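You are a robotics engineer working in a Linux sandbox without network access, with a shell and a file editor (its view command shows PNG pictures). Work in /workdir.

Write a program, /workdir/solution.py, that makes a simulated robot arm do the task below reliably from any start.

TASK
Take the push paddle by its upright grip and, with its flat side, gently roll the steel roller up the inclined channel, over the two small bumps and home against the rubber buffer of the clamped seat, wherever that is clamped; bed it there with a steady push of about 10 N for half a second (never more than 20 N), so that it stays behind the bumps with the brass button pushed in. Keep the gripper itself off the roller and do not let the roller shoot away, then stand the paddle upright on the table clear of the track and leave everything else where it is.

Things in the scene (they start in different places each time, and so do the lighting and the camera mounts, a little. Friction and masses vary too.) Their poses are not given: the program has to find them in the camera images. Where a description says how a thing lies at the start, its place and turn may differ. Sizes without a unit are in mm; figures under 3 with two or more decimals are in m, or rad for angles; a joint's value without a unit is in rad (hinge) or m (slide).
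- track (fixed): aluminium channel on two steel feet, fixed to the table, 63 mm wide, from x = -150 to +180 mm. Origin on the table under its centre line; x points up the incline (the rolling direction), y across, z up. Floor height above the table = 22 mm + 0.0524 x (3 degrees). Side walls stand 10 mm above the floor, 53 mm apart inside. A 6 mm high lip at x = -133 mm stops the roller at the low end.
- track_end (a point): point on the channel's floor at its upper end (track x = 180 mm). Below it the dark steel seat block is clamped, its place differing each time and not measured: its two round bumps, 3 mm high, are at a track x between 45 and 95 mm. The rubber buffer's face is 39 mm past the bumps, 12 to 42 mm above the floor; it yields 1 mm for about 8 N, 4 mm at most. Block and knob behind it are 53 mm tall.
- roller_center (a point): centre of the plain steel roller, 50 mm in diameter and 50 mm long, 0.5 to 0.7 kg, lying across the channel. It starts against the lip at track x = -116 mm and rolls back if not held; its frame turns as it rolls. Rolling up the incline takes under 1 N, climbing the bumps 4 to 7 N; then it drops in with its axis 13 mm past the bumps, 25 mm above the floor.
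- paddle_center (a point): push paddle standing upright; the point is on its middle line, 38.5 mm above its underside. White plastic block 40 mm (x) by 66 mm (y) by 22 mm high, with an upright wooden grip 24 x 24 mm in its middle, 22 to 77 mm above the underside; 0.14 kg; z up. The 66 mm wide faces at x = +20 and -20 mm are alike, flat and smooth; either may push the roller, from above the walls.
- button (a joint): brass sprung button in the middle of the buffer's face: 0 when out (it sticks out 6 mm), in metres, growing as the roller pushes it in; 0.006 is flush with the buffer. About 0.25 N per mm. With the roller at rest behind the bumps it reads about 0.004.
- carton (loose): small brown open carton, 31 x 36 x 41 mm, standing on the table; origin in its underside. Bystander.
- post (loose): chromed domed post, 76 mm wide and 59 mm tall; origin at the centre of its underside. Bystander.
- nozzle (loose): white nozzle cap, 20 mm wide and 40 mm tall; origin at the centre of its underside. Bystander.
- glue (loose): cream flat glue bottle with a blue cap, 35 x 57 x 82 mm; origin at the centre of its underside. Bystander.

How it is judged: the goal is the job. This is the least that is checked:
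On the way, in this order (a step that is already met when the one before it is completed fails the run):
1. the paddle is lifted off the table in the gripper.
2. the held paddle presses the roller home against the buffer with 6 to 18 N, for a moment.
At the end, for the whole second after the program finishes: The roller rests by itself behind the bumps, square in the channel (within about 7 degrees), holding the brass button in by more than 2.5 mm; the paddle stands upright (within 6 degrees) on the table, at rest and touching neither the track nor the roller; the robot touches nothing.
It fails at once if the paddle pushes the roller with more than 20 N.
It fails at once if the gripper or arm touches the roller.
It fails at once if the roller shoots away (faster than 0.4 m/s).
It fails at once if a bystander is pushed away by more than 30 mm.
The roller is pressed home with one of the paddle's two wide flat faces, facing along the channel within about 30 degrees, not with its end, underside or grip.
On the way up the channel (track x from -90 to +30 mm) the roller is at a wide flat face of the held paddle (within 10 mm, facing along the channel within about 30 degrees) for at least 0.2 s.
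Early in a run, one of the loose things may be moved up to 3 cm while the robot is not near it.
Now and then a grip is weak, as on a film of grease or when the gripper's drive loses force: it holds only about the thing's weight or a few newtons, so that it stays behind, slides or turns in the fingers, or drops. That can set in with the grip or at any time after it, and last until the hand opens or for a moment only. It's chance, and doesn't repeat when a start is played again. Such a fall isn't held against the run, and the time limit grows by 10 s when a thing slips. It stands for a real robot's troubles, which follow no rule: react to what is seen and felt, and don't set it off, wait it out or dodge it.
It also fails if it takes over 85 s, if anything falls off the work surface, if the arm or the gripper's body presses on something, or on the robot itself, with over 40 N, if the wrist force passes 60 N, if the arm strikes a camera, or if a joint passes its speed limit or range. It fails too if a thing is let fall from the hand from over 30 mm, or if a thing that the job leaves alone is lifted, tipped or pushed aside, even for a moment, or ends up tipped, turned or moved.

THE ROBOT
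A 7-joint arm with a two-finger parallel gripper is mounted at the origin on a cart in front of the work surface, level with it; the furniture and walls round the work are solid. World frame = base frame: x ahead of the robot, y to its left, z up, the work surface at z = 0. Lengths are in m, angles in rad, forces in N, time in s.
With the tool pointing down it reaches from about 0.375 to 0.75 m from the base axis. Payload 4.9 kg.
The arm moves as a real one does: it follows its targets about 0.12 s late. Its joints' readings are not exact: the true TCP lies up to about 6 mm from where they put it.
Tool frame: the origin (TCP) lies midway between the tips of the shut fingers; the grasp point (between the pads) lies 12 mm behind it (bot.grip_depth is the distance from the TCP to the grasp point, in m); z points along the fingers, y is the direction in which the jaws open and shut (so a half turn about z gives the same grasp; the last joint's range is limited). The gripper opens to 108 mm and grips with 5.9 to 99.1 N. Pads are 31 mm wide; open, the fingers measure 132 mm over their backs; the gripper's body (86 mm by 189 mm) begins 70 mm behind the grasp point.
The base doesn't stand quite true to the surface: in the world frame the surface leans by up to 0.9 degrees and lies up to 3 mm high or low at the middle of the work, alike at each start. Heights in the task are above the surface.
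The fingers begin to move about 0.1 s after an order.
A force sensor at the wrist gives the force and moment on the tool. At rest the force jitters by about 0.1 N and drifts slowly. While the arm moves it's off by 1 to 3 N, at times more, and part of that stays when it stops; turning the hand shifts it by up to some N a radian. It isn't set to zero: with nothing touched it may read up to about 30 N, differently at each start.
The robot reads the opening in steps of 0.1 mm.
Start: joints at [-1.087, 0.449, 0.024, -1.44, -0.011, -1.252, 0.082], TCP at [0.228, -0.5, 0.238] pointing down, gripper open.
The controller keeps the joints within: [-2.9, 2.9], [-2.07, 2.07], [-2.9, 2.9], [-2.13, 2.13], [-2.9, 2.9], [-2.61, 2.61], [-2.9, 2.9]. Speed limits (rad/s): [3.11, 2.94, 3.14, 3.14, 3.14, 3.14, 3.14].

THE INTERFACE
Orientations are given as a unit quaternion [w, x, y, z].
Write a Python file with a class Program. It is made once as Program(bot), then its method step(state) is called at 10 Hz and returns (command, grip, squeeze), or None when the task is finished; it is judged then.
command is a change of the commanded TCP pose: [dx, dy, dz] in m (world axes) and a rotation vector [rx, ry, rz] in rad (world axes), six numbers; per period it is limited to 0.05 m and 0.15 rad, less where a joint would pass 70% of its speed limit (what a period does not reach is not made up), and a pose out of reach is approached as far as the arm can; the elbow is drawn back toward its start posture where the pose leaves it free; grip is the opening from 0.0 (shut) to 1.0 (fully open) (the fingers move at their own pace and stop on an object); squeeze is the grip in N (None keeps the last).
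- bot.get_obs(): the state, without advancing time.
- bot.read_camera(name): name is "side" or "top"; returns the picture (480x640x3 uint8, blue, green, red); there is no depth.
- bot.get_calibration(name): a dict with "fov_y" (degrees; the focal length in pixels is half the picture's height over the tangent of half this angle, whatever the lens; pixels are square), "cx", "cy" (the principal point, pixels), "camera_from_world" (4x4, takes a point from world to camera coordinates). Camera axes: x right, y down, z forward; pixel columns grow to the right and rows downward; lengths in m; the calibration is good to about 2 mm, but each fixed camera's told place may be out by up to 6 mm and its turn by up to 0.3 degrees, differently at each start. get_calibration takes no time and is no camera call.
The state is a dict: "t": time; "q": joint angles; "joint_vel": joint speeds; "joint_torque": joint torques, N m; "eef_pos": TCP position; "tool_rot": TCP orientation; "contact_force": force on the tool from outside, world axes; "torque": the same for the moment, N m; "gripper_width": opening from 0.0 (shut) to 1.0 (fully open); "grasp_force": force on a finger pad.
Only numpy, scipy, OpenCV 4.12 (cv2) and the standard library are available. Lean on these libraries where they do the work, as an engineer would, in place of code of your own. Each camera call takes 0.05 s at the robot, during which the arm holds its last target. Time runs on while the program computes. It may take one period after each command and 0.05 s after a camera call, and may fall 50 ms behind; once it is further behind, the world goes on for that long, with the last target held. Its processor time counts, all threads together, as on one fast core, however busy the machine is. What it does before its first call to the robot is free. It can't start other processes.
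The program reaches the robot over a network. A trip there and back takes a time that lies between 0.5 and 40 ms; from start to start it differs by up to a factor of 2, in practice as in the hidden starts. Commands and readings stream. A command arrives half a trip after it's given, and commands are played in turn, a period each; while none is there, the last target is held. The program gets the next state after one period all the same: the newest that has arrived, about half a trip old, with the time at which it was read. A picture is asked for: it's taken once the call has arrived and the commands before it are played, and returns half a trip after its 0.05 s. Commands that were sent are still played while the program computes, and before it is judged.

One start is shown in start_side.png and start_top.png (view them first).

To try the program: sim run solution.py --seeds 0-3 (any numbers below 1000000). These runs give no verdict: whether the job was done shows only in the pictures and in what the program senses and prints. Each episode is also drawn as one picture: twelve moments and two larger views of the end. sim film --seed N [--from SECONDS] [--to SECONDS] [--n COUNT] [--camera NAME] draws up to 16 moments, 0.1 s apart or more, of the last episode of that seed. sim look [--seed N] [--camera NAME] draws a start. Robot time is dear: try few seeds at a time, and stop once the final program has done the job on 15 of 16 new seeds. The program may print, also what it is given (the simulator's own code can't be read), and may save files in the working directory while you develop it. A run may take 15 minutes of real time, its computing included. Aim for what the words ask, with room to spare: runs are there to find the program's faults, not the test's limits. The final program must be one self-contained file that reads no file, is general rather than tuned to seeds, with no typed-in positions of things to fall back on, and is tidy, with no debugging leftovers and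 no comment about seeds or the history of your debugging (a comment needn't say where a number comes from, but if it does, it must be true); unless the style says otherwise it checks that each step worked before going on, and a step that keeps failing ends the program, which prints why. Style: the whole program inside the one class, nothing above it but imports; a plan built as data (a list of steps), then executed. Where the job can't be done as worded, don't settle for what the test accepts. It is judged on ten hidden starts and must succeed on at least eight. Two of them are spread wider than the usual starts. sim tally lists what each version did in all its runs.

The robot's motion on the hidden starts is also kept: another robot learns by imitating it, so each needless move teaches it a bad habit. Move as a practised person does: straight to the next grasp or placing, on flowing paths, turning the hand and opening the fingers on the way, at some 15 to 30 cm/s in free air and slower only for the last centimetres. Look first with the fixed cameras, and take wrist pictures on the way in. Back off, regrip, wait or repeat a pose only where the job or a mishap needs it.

View /workdir/start_side.png

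View /workdir/start_top.png

```bash
cd /workdir; ls -la; sim --help; sim run --help; sim look --help; sim film --help; nproc; python3 -c "import cv2,scipy,numpy;print(cv2.__version__,scipy.__version__,numpy.__version__)"
```

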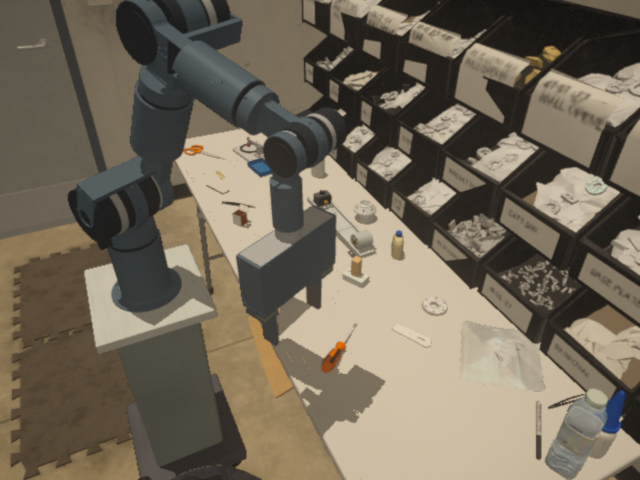

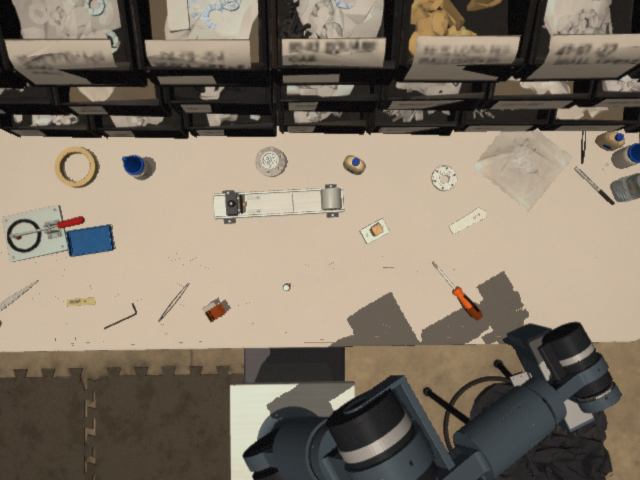

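```text
total 856
drwxr-xr-x  3 agent agent   4096 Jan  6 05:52 .
drwxr-xr-x 23 root  root    4096 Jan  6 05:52 ..
drwxr-xr-x  2 agent agent   4096 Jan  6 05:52 pics
-rw-r--r--  1 agent agent 430913 Jan  1  1970 start_side.png
-rw-r--r--  1 agent agent 427575 Jan  1  1970 start_top.png
usage: sim [-h] {run,look,film,tally} ...

positional arguments:
  {run,look,film,tally}

options:
  -h, --help            show this help message and exit
usage: sim run [-h] [--seeds SEEDS] [--film] program

positional arguments:
  program

options:
  -h, --help     show this help message and exit
  --seeds SEEDS
  --film
usage: sim look [-h] [--seed SEED] [--camera CAMERA]

options:
  -h, --help       show this help message and exit
  --seed SEED
  --camera CAMERA
usage: sim film [-h] [--seed SEED] [--from START] [--to STOP] [--n N]
                [--camera CAMERA]

options:
  -h, --help       show this help message and exit
  --seed SEED
  --from START
  --to STOP
  --n N
  --camera CAMERA
4
4.12.0 1.16.1 2.3.5
```

```bash
cd /workdir; mkdir -p dev data; cat > dev/grab.py <<'E'
import numpy as np, cv2, pickle, time, os
class Program:
    def __init__(s,bot):
        s.bot=bot
    def step(s,st):
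        b=s.bot
        d={n:(b.read_camera(n),b.get_calibration(n)) for n in('top','side')}
        d['top2']=b.read_camera('top')
        d['st']=st
        k=len([f for f in os.listdir('/workdir/data') if f.startswith('g')])
        pickle.dump(d,open('/workdir/data/g%03d.pkl'%k,'wb'))
        print(k,d['top'][1],d['side'][1],st,b.grip_depth,[a for a in dir(b) if a[0]!='_'])
        return None
E
time sim run dev/grab.py --seeds 0-0; ls data pics; sim look --seed 1; sim tally
```

```text
seed 0: ran (1.46 s)
  peaks (forces smoothed over 0.04 s; joint_speed as a share of its limit): {'wrist_N': 0.02, 'joint_speed': 0.0}
  printed:
    0 {'fov_y': 41.36815360688138, 'cx': 309.4463748122271, 'cy': 237.63998151439145, 'camera_from_world': array([[ 0.00274991, -0.99996481,  0.00792546, -0.0211586 ],
           [-0.99891286, -0.00311566, -0.04651217,  0.53676076],
           [ 0.04653522, -0.00778894, -0.99888628,  1.60058168],
           [ 0.        ,  0.        ,  0.        ,  1.        ]])} {'fov_y': 50.89122003321068, 'cx': 322.1726799578037, 'cy': 234.24428596496682, 'camera_from_world': array([[ 0.88174098, -0.47084662, -0.02891883, -0.47547359],
           [-0.29016752, -0.49301219, -0.82020838,  0.17400366],
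           [ 0.37193501,  0.73160265, -0.57133345,  1.38183003],
           [ 0.        ,  0.        ,  0.        ,  1.        ]])} {'t': 0.0, 'q': array([-1.08683049,  0.44930884,  0.02437606, -1.44056438, -0.01105652,
           -1.25238256,  0.08163537]), 'joint_vel': array([-0.0008493 , -0.00045819, -0.00062153, -0.00046223,  0.0002266 ,
            0.00219848,  0.00038178]), 'joint_torque': array([ 5.37332446e-01, -4.39267145e+01, -1.72229625e+00,  1.48839063e+01,
           -8.01644202e-01,  3.72242806e-02,  5.99610614e-02]), 'eef_pos': array([ 0.22811416, -0.50023068,  0.23832055]), 'tool_rot': array([-1.63063990e-04,  8.41079381e-01, -5.40911640e-01, -2.12459429e-04]), 'contact_force': array([  3.24660445,   6.1561506 , -10.30620476]), 'torque': array([ 0.1938932 , -0.01165596,  0.05161688]), 'grasp_force': 0.0, 'gripper_width': 1.0004557291666667} 0.0115 ['PlanningError', 'get_calibration', 'get_obs', 'grip_depth', 'read_camera']
1 run
data:
g000.pkl

pics:
picture: /workdir/pics/look_1.png
version 1, dev/grab.py: 1 runs, on seeds 0; peak wrist force 0 N, highest fall 0 mm, largest shift of a thing to be left alone 0 mm
The program as it stands hasn't run.

real	0m8.469s
user	0m0.035s
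sys	0m0.009s
```

```bash
cd /workdir; time sim run dev/grab.py --seeds 1-11 >dev/grab.log; python3 - <<'E'
import pickle,cv2,numpy as np,glob
T=[];S=[]
for f in sorted(glob.glob('data/g*.pkl')):
    d=pickle.load(open(f,'rb'));T.append(d['top'][0][100:360,120:520]);S.append(d['side'][0][130:370,180:500])
    for n in('top','side'):
        c=d[n][1];M=c['camera_from_world'];print(n,round(c['fov_y'],2),round(c['cx'],1),round(c['cy'],1),(-M[:3,:3].T@M[:3,3]).round(3),end=' ')
    print()
g=lambda L,n:np.vstack([np.hstack(L[i:i+n]) for i in range(0,len(L),n)])
cv2.imwrite('pics/T.png',cv2.resize(g(T,3),None,fx=1.5,fy=1.5,interpolation=cv2.INTER_CUBIC));cv2.imwrite('pics/S.png',cv2.resize(g(S,4),None,fx=1.5,fy=1.5,interpolation=cv2.INTER_CUBIC))
E
```

View /workdir/pics/T.png

View /workdir/pics/S.png

```text
top 41.37 309.4 237.6 [ 0.462 -0.007  1.624] side 50.89 322.2 234.2 [-0.044 -1.149  0.918] 
top 41.37 309.4 237.6 [ 0.461 -0.018  1.62 ] side 50.89 322.2 234.2 [-0.026 -1.144  0.941] 
top 41.37 309.4 237.6 [ 0.448 -0.025  1.649] side 50.89 322.2 234.2 [-0.021 -1.149  0.936] 
top 41.37 309.4 237.6 [ 0.463 -0.026  1.643] side 50.89 322.2 234.2 [-0.044 -1.151  0.933] 
top 41.37 309.4 237.6 [ 0.464 -0.02   1.616] side 50.89 322.2 234.2 [-0.037 -1.143  0.942] 
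top 41.37 309.4 237.6 [ 0.438 -0.019  1.646] side 50.89 322.2 234.2 [-0.016 -1.154  0.927] 
top 41.37 309.4 237.6 [ 0.446 -0.038  1.647] side 50.89 322.2 234.2 [-0.041 -1.154  0.943] 
top 41.37 309.4 237.6 [ 0.463 -0.009  1.616] side 50.89 322.2 234.2 [-0.042 -1.168  0.913] 
top 41.37 309.4 237.6 [ 0.437 -0.013  1.638] side 50.89 322.2 234.2 [-0.015 -1.141  0.935] 
top 41.37 309.4 237.6 [ 0.436 -0.024  1.644] side 50.89 322.2 234.2 [-0.025 -1.169  0.925] 
top 41.37 309.4 237.6 [ 0.451 -0.023  1.65 ] side 50.89 322.2 234.2 [-0.03  -1.129  0.918] 
top 41.37 309.4 237.6 [ 0.439 -0.021  1.618] side 50.89 322.2 234.2 [-0.039 -1.152  0.923] 

real	0m21.620s
user	0m0.029s
sys	0m0.008s
```

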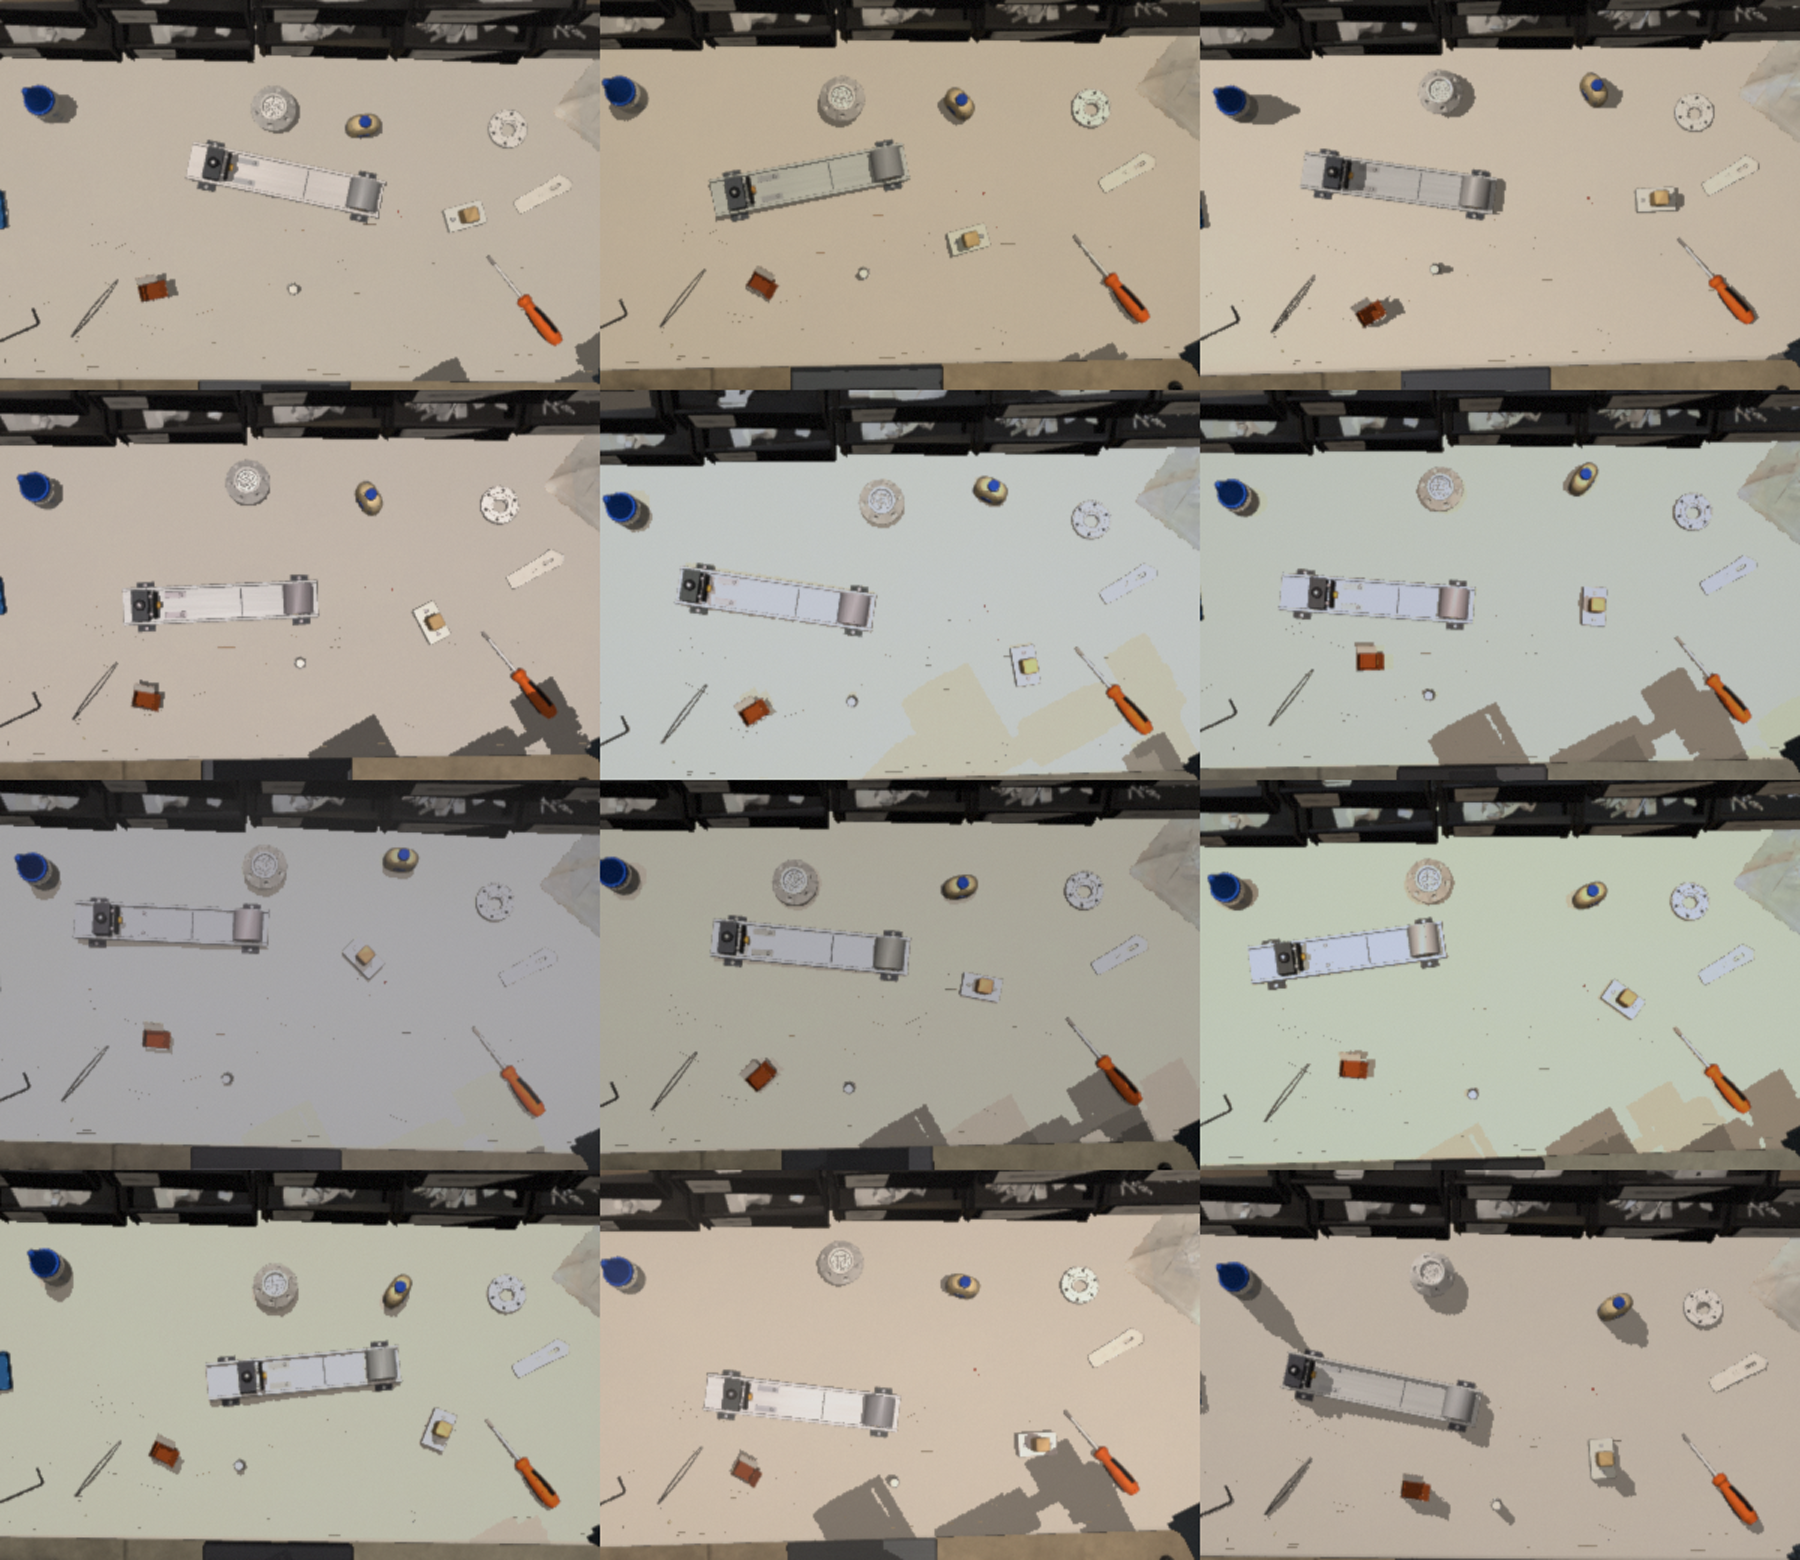

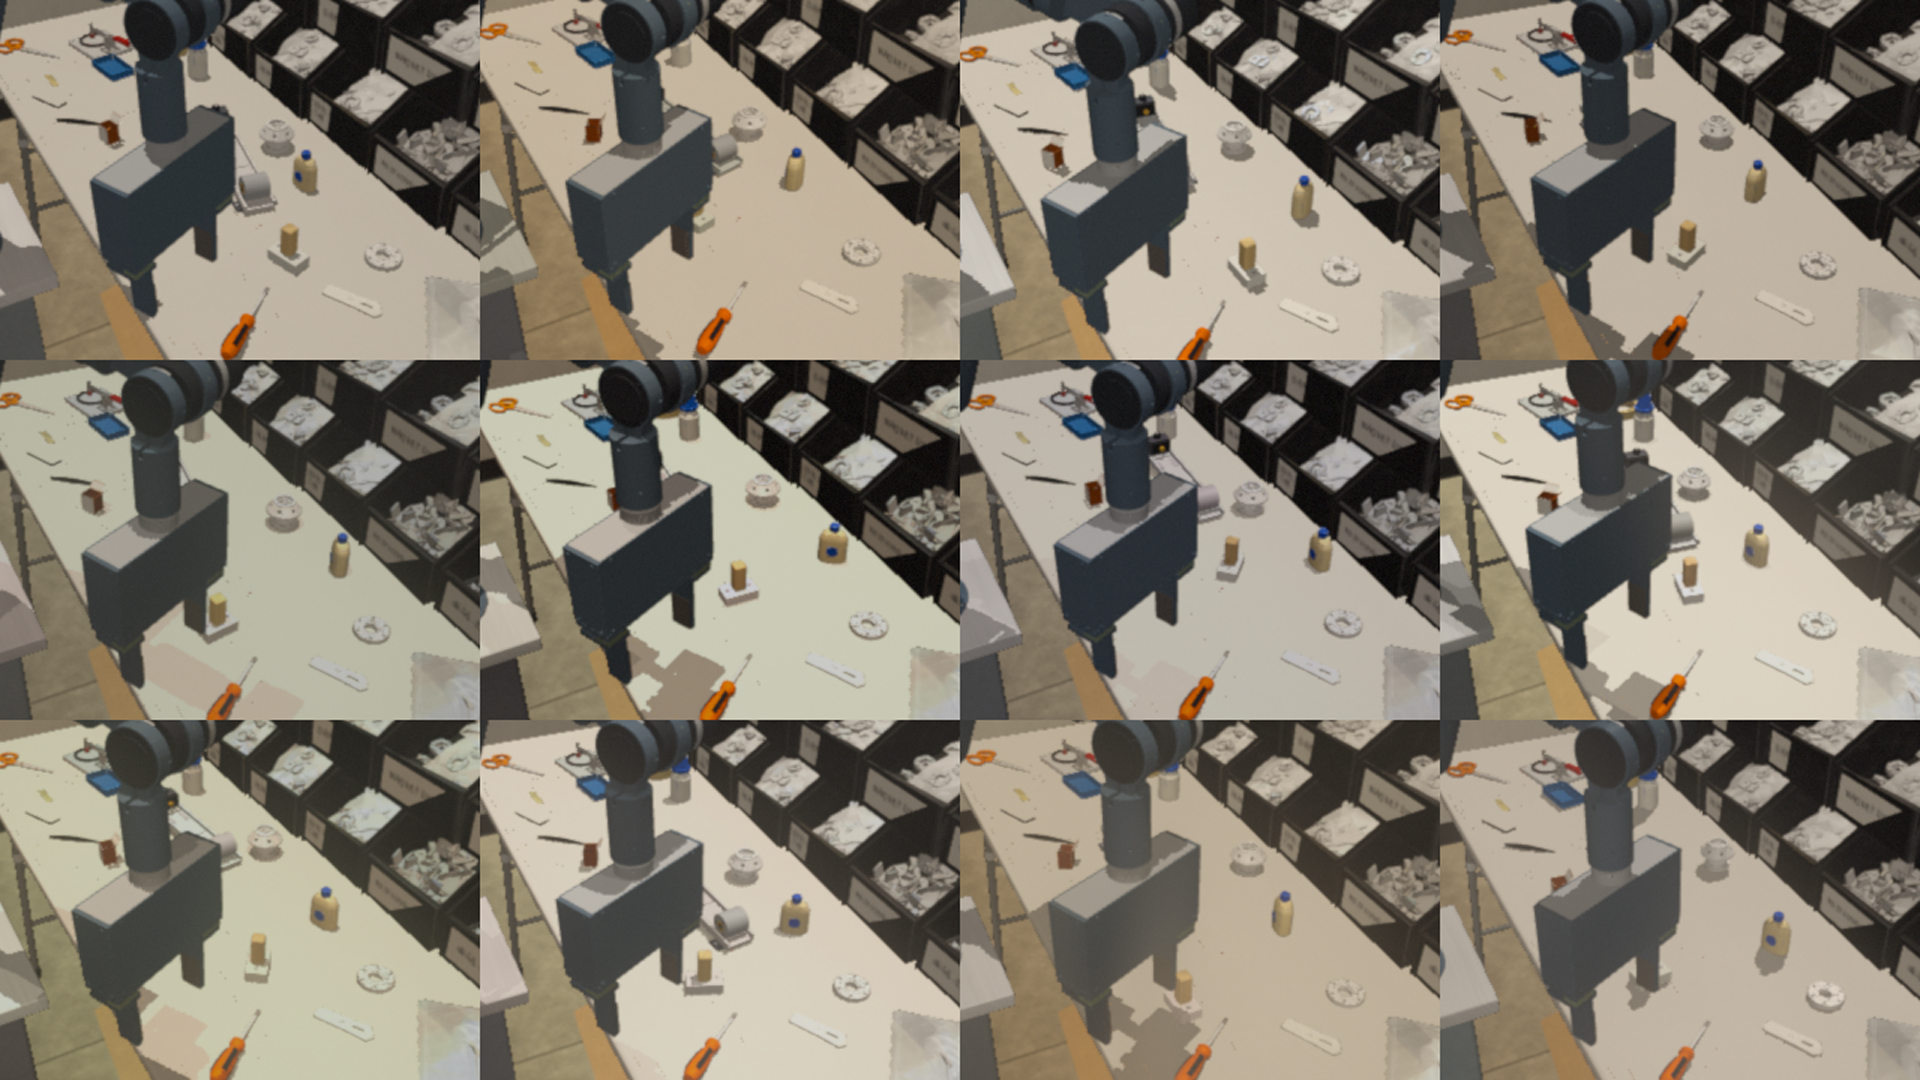

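```bash
cd /workdir; python3 - <<'E'
import pickle,cv2,numpy as np,glob
P=[(469,215),(970,240),(1660,198),(433,622),(1028,666),(1597,604),(365,955),(985,985),(1626,997),(442,1430),(1041,1443),(1605,1460)]
C=[(287,181),(810,181),(1400,183),(220,603),(775,600),(1378,600),(172,925),(810,947),(1348,952),(303,1373),(802,1402),(1383,1390)]
A=[];B=[]
for i,f in enumerate(sorted(glob.glob('data/g*.pkl'))):
    im=pickle.load(open(f,'rb'))['top'][0]
    q=lambda p:(int((p[0]%600)/1.5+120),int((p[1]%390)/1.5+100))
    x,y=q(P[i]);A.append(cv2.resize(im[y-24:y+24,x-24:x+24],None,fx=8,fy=8,interpolation=cv2.INTER_NEAREST))
    x,y=q(C[i]);B.append(cv2.resize(im[y-32:y+32,x-78:x+78],None,fx=6,fy=6,interpolation=cv2.INTER_CUBIC))
    print(q(P[i]),q(C[i]))
g=lambda L,n:np.vstack([np.hstack(L[i:i+n]) for i in range(0,len(L),n)])
cv2.imwrite('pics/A.png',g(A,4));cv2.imwrite('pics/B.png',g(B[:8],2))
E
```

View /workdir/pics/A.png

View /workdir/pics/B.png

```text
(432, 243) (311, 220)
(366, 260) (260, 220)
(426, 232) (253, 222)
(408, 254) (266, 242)
(405, 284) (236, 240)
(384, 242) (238, 240)
(363, 216) (234, 196)
(376, 236) (260, 211)
(404, 244) (218, 214)
(414, 273) (322, 235)
(414, 282) (254, 254)
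(390, 293) (242, 246)
```

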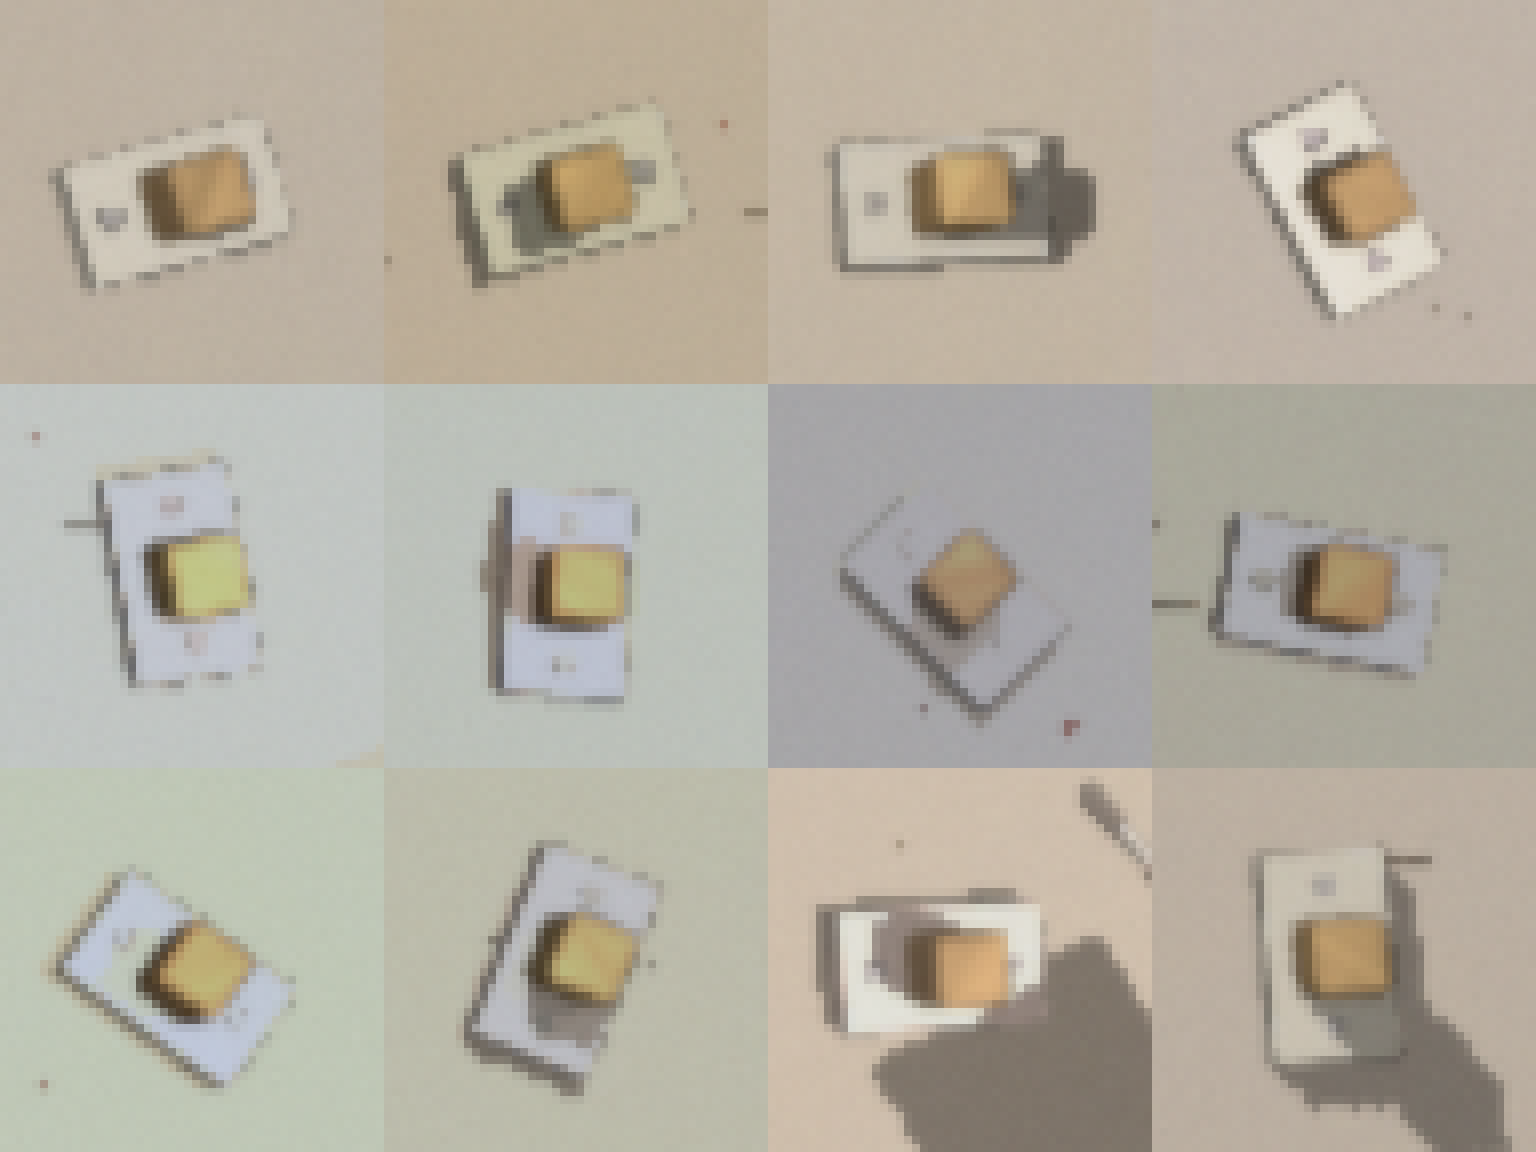

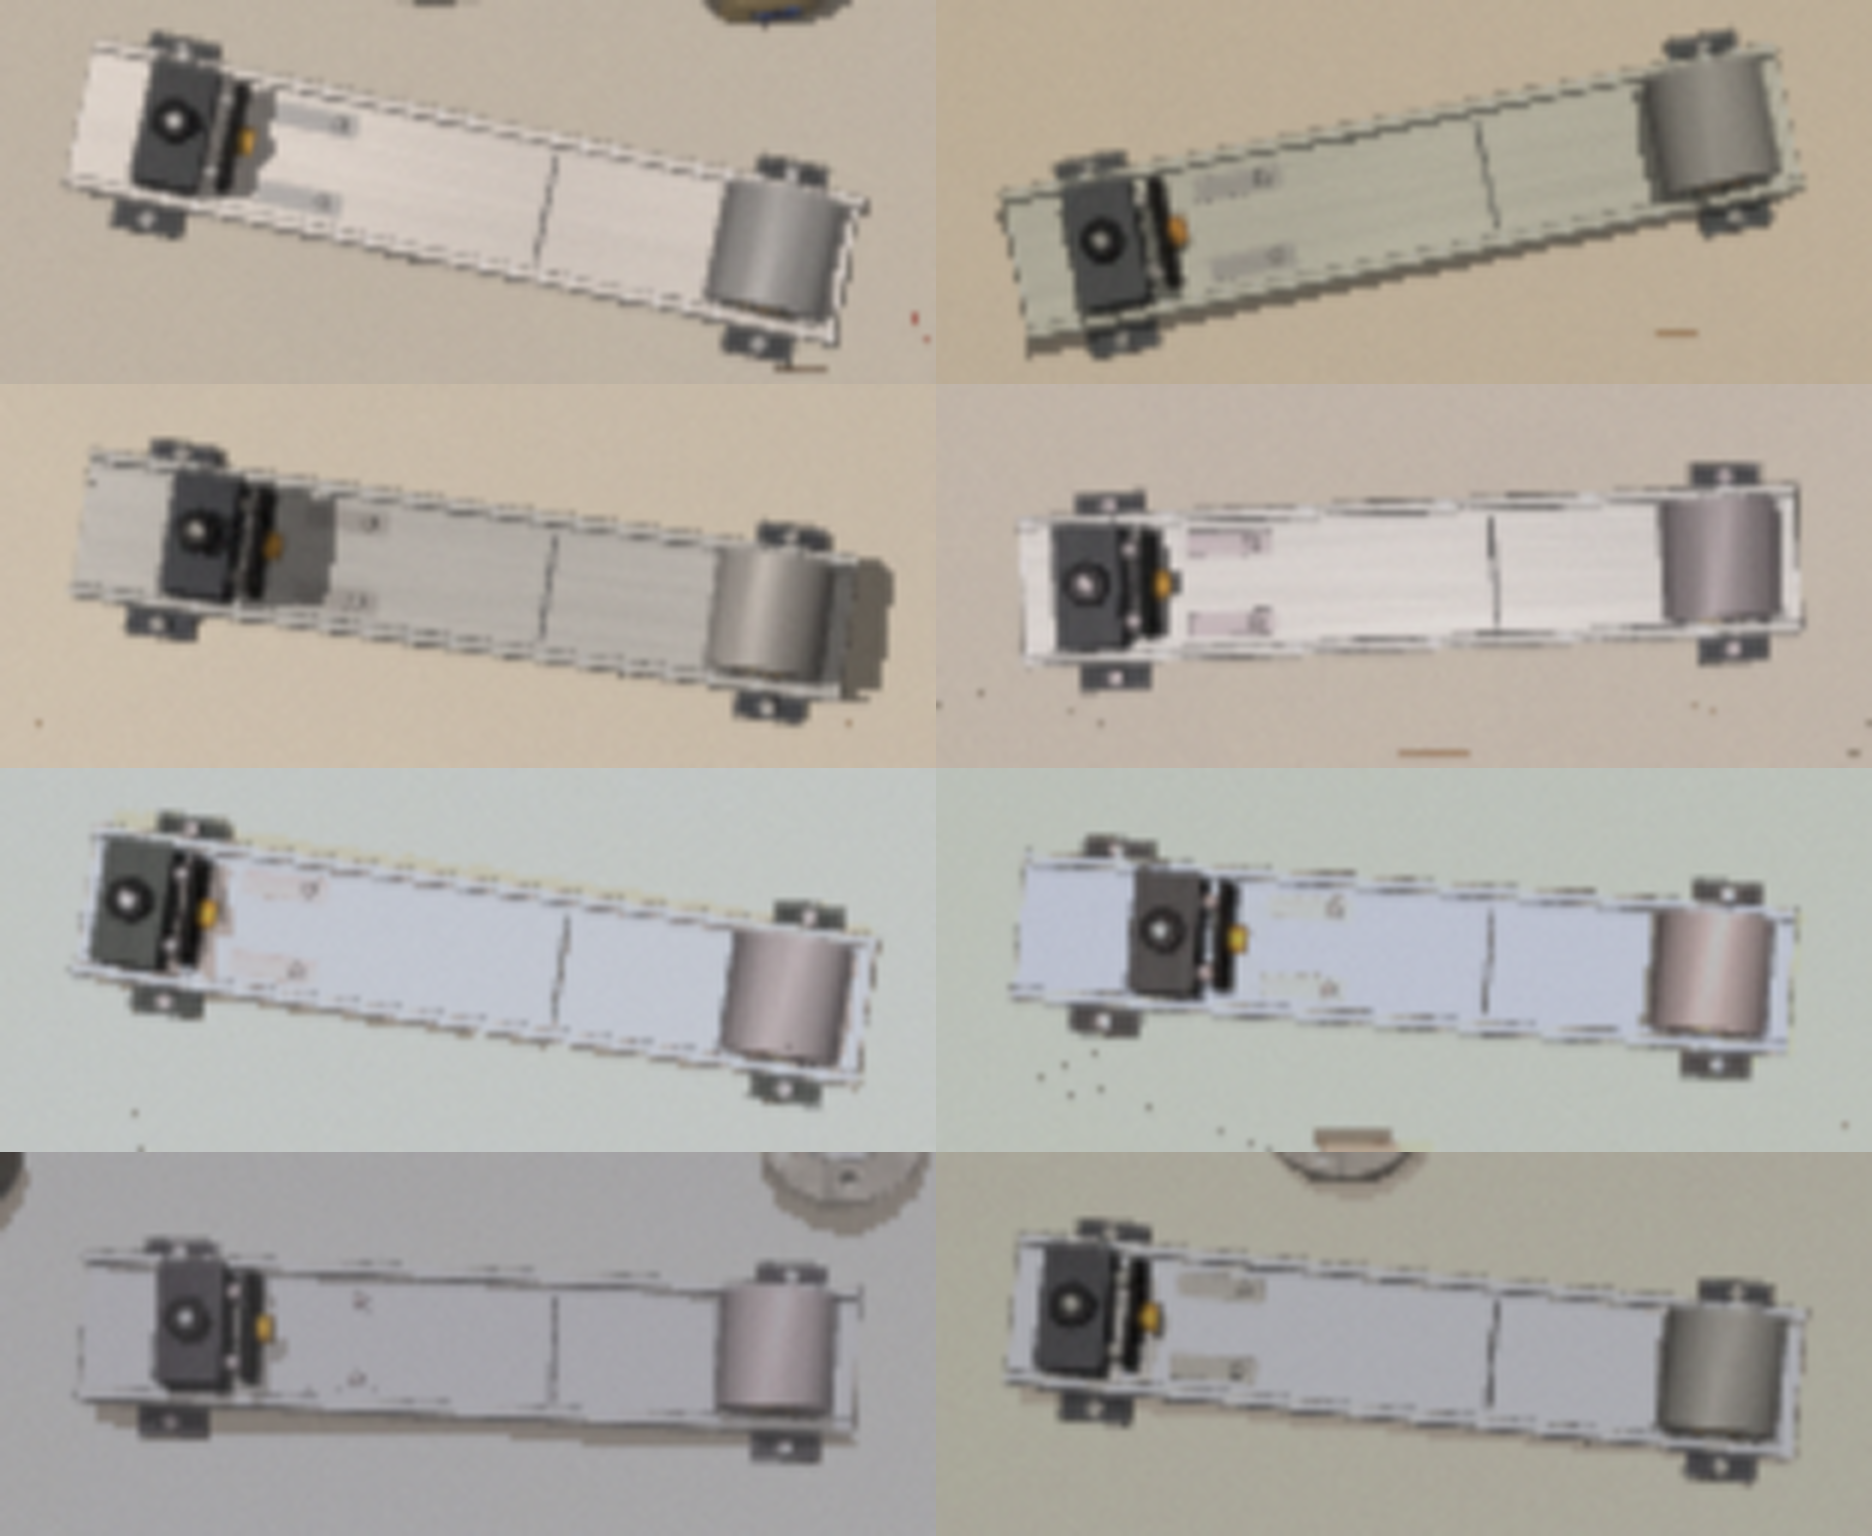

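```bash
cd /workdir; cat > dev/p1.py <<'E'
import pickle,cv2,numpy as np,glob
from scipy.optimize import minimize
from scipy.ndimage import map_coordinates
def proj(c,P):
    M=c['camera_from_world'];f=240/np.tan(np.radians(c['fov_y'])/2);p=P@M[:3,:3].T+M[:3,3]
    return p[...,:2]/p[...,2:]*f+[c['cx'],c['cy']]
def back(c,uv,z):
    M=c['camera_from_world'];f=240/np.tan(np.radians(c['fov_y'])/2);o=-M[:3,:3].T@M[:3,3]
    d=M[:3,:3].T@np.array([(uv[0]-c['cx'])/f,(uv[1]-c['cy'])/f,1]);return o+d*(z-o[2])/d[2]
def place(p,L):
    c,s=np.cos(p[2]),np.sin(p[2]);return np.stack([p[0]+c*L[...,0]-s*L[...,1],p[1]+s*L[...,0]+c*L[...,1],L[...,2]],-1)
C=[(311,220),(260,220),(253,222),(266,242),(236,240),(238,240),(234,196),(260,211),(322-104,214),(322,235),(254,254),(242,246)]
pts=[];w=[]
for fx in(-.12,.145):
  for s in(-1,1):
    for dx in np.linspace(-.012,.012,5):
        pts+=[(fx+dx,s*.040,.004),(fx+dx,s*.047,.004)];w+=[-1,1]
    for e in(-1,1):
        pts+=[(fx+e*.012,s*.039,.004),(fx+e*.018,s*.039,.004)];w+=[-2,2]
pts=np.array(pts);w=np.array(w)
acc=[];acc2=[]
for i,f in enumerate(sorted(glob.glob('data/g*.pkl'))):
    im,c=pickle.load(open(f,'rb'))['top'];g=cv2.GaussianBlur(np.log(im.astype('f4').mean(2)+5),(0,0),.7)
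    def sc(p):
        uv=proj(c,place(p,pts));return -(map_coordinates(g,uv.T[::-1],order=1)*w).sum()
    o=back(c,C[i],0)
    b=min(((o[0]+a,o[1]-.015+d,np.pi/2+t) for a in np.arange(-.012,.013,.004) for d in np.arange(-.02,.02,.004) for t in np.arange(-.25,.25,.02)),key=sc)
    r=minimize(sc,b,method='Nelder-Mead',options=dict(initial_simplex=np.vstack([b,b+np.diag([.002,.002,.01])]),xatol=1e-5));print(r.x.round(4),r.fun)
    X,Y=np.meshgrid(np.arange(-.17,.2,.00025),np.arange(.06,-.06,-.00025))
    for A,Z in((acc,X*0+.004),(acc2,.032+.0524*X)):
        uv=proj(c,place(r.x,np.stack([X,Y,Z],-1))).astype('f4');A.append(cv2.remap(im,uv[...,0],uv[...,1],cv2.INTER_CUBIC))
out=np.vstack([np.mean(acc,0),np.mean(acc2,0),acc2[3]]).astype('u1')
for x in range(-150,200,50): cv2.line(out,((x+170)*4,0),((x+170)*4,out.shape[0]),(0,0,255),1)
cv2.imwrite('pics/A.png',out)
E
python3 dev/p1.py
```

View /workdir/pics/A.png

```text
[ 0.5788 -0.0355  1.3713] -18.27160120010376
[0.553  0.0737 1.7481] -18.25699234008789
[0.5635 0.0978 1.4041] -20.54389715194702
[0.5077 0.0595 1.6052] -18.3738694190979
[0.5399 0.1243 1.3963] -18.1715407371521
[0.5247 0.1326 1.4821] -18.052096843719482
[0.6183 0.1373 1.5528] -15.702080726623535
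[0.5805 0.0514 1.4619] -19.26542043685913
[0.5953 0.1729 1.6814] -17.512321949005127
[ 0.5366 -0.0636  1.6807] -22.691433906555176
[0.4754 0.0747 1.4288] -15.396423816680908
[0.5115 0.1258 1.3792] -20.84861135482788
```

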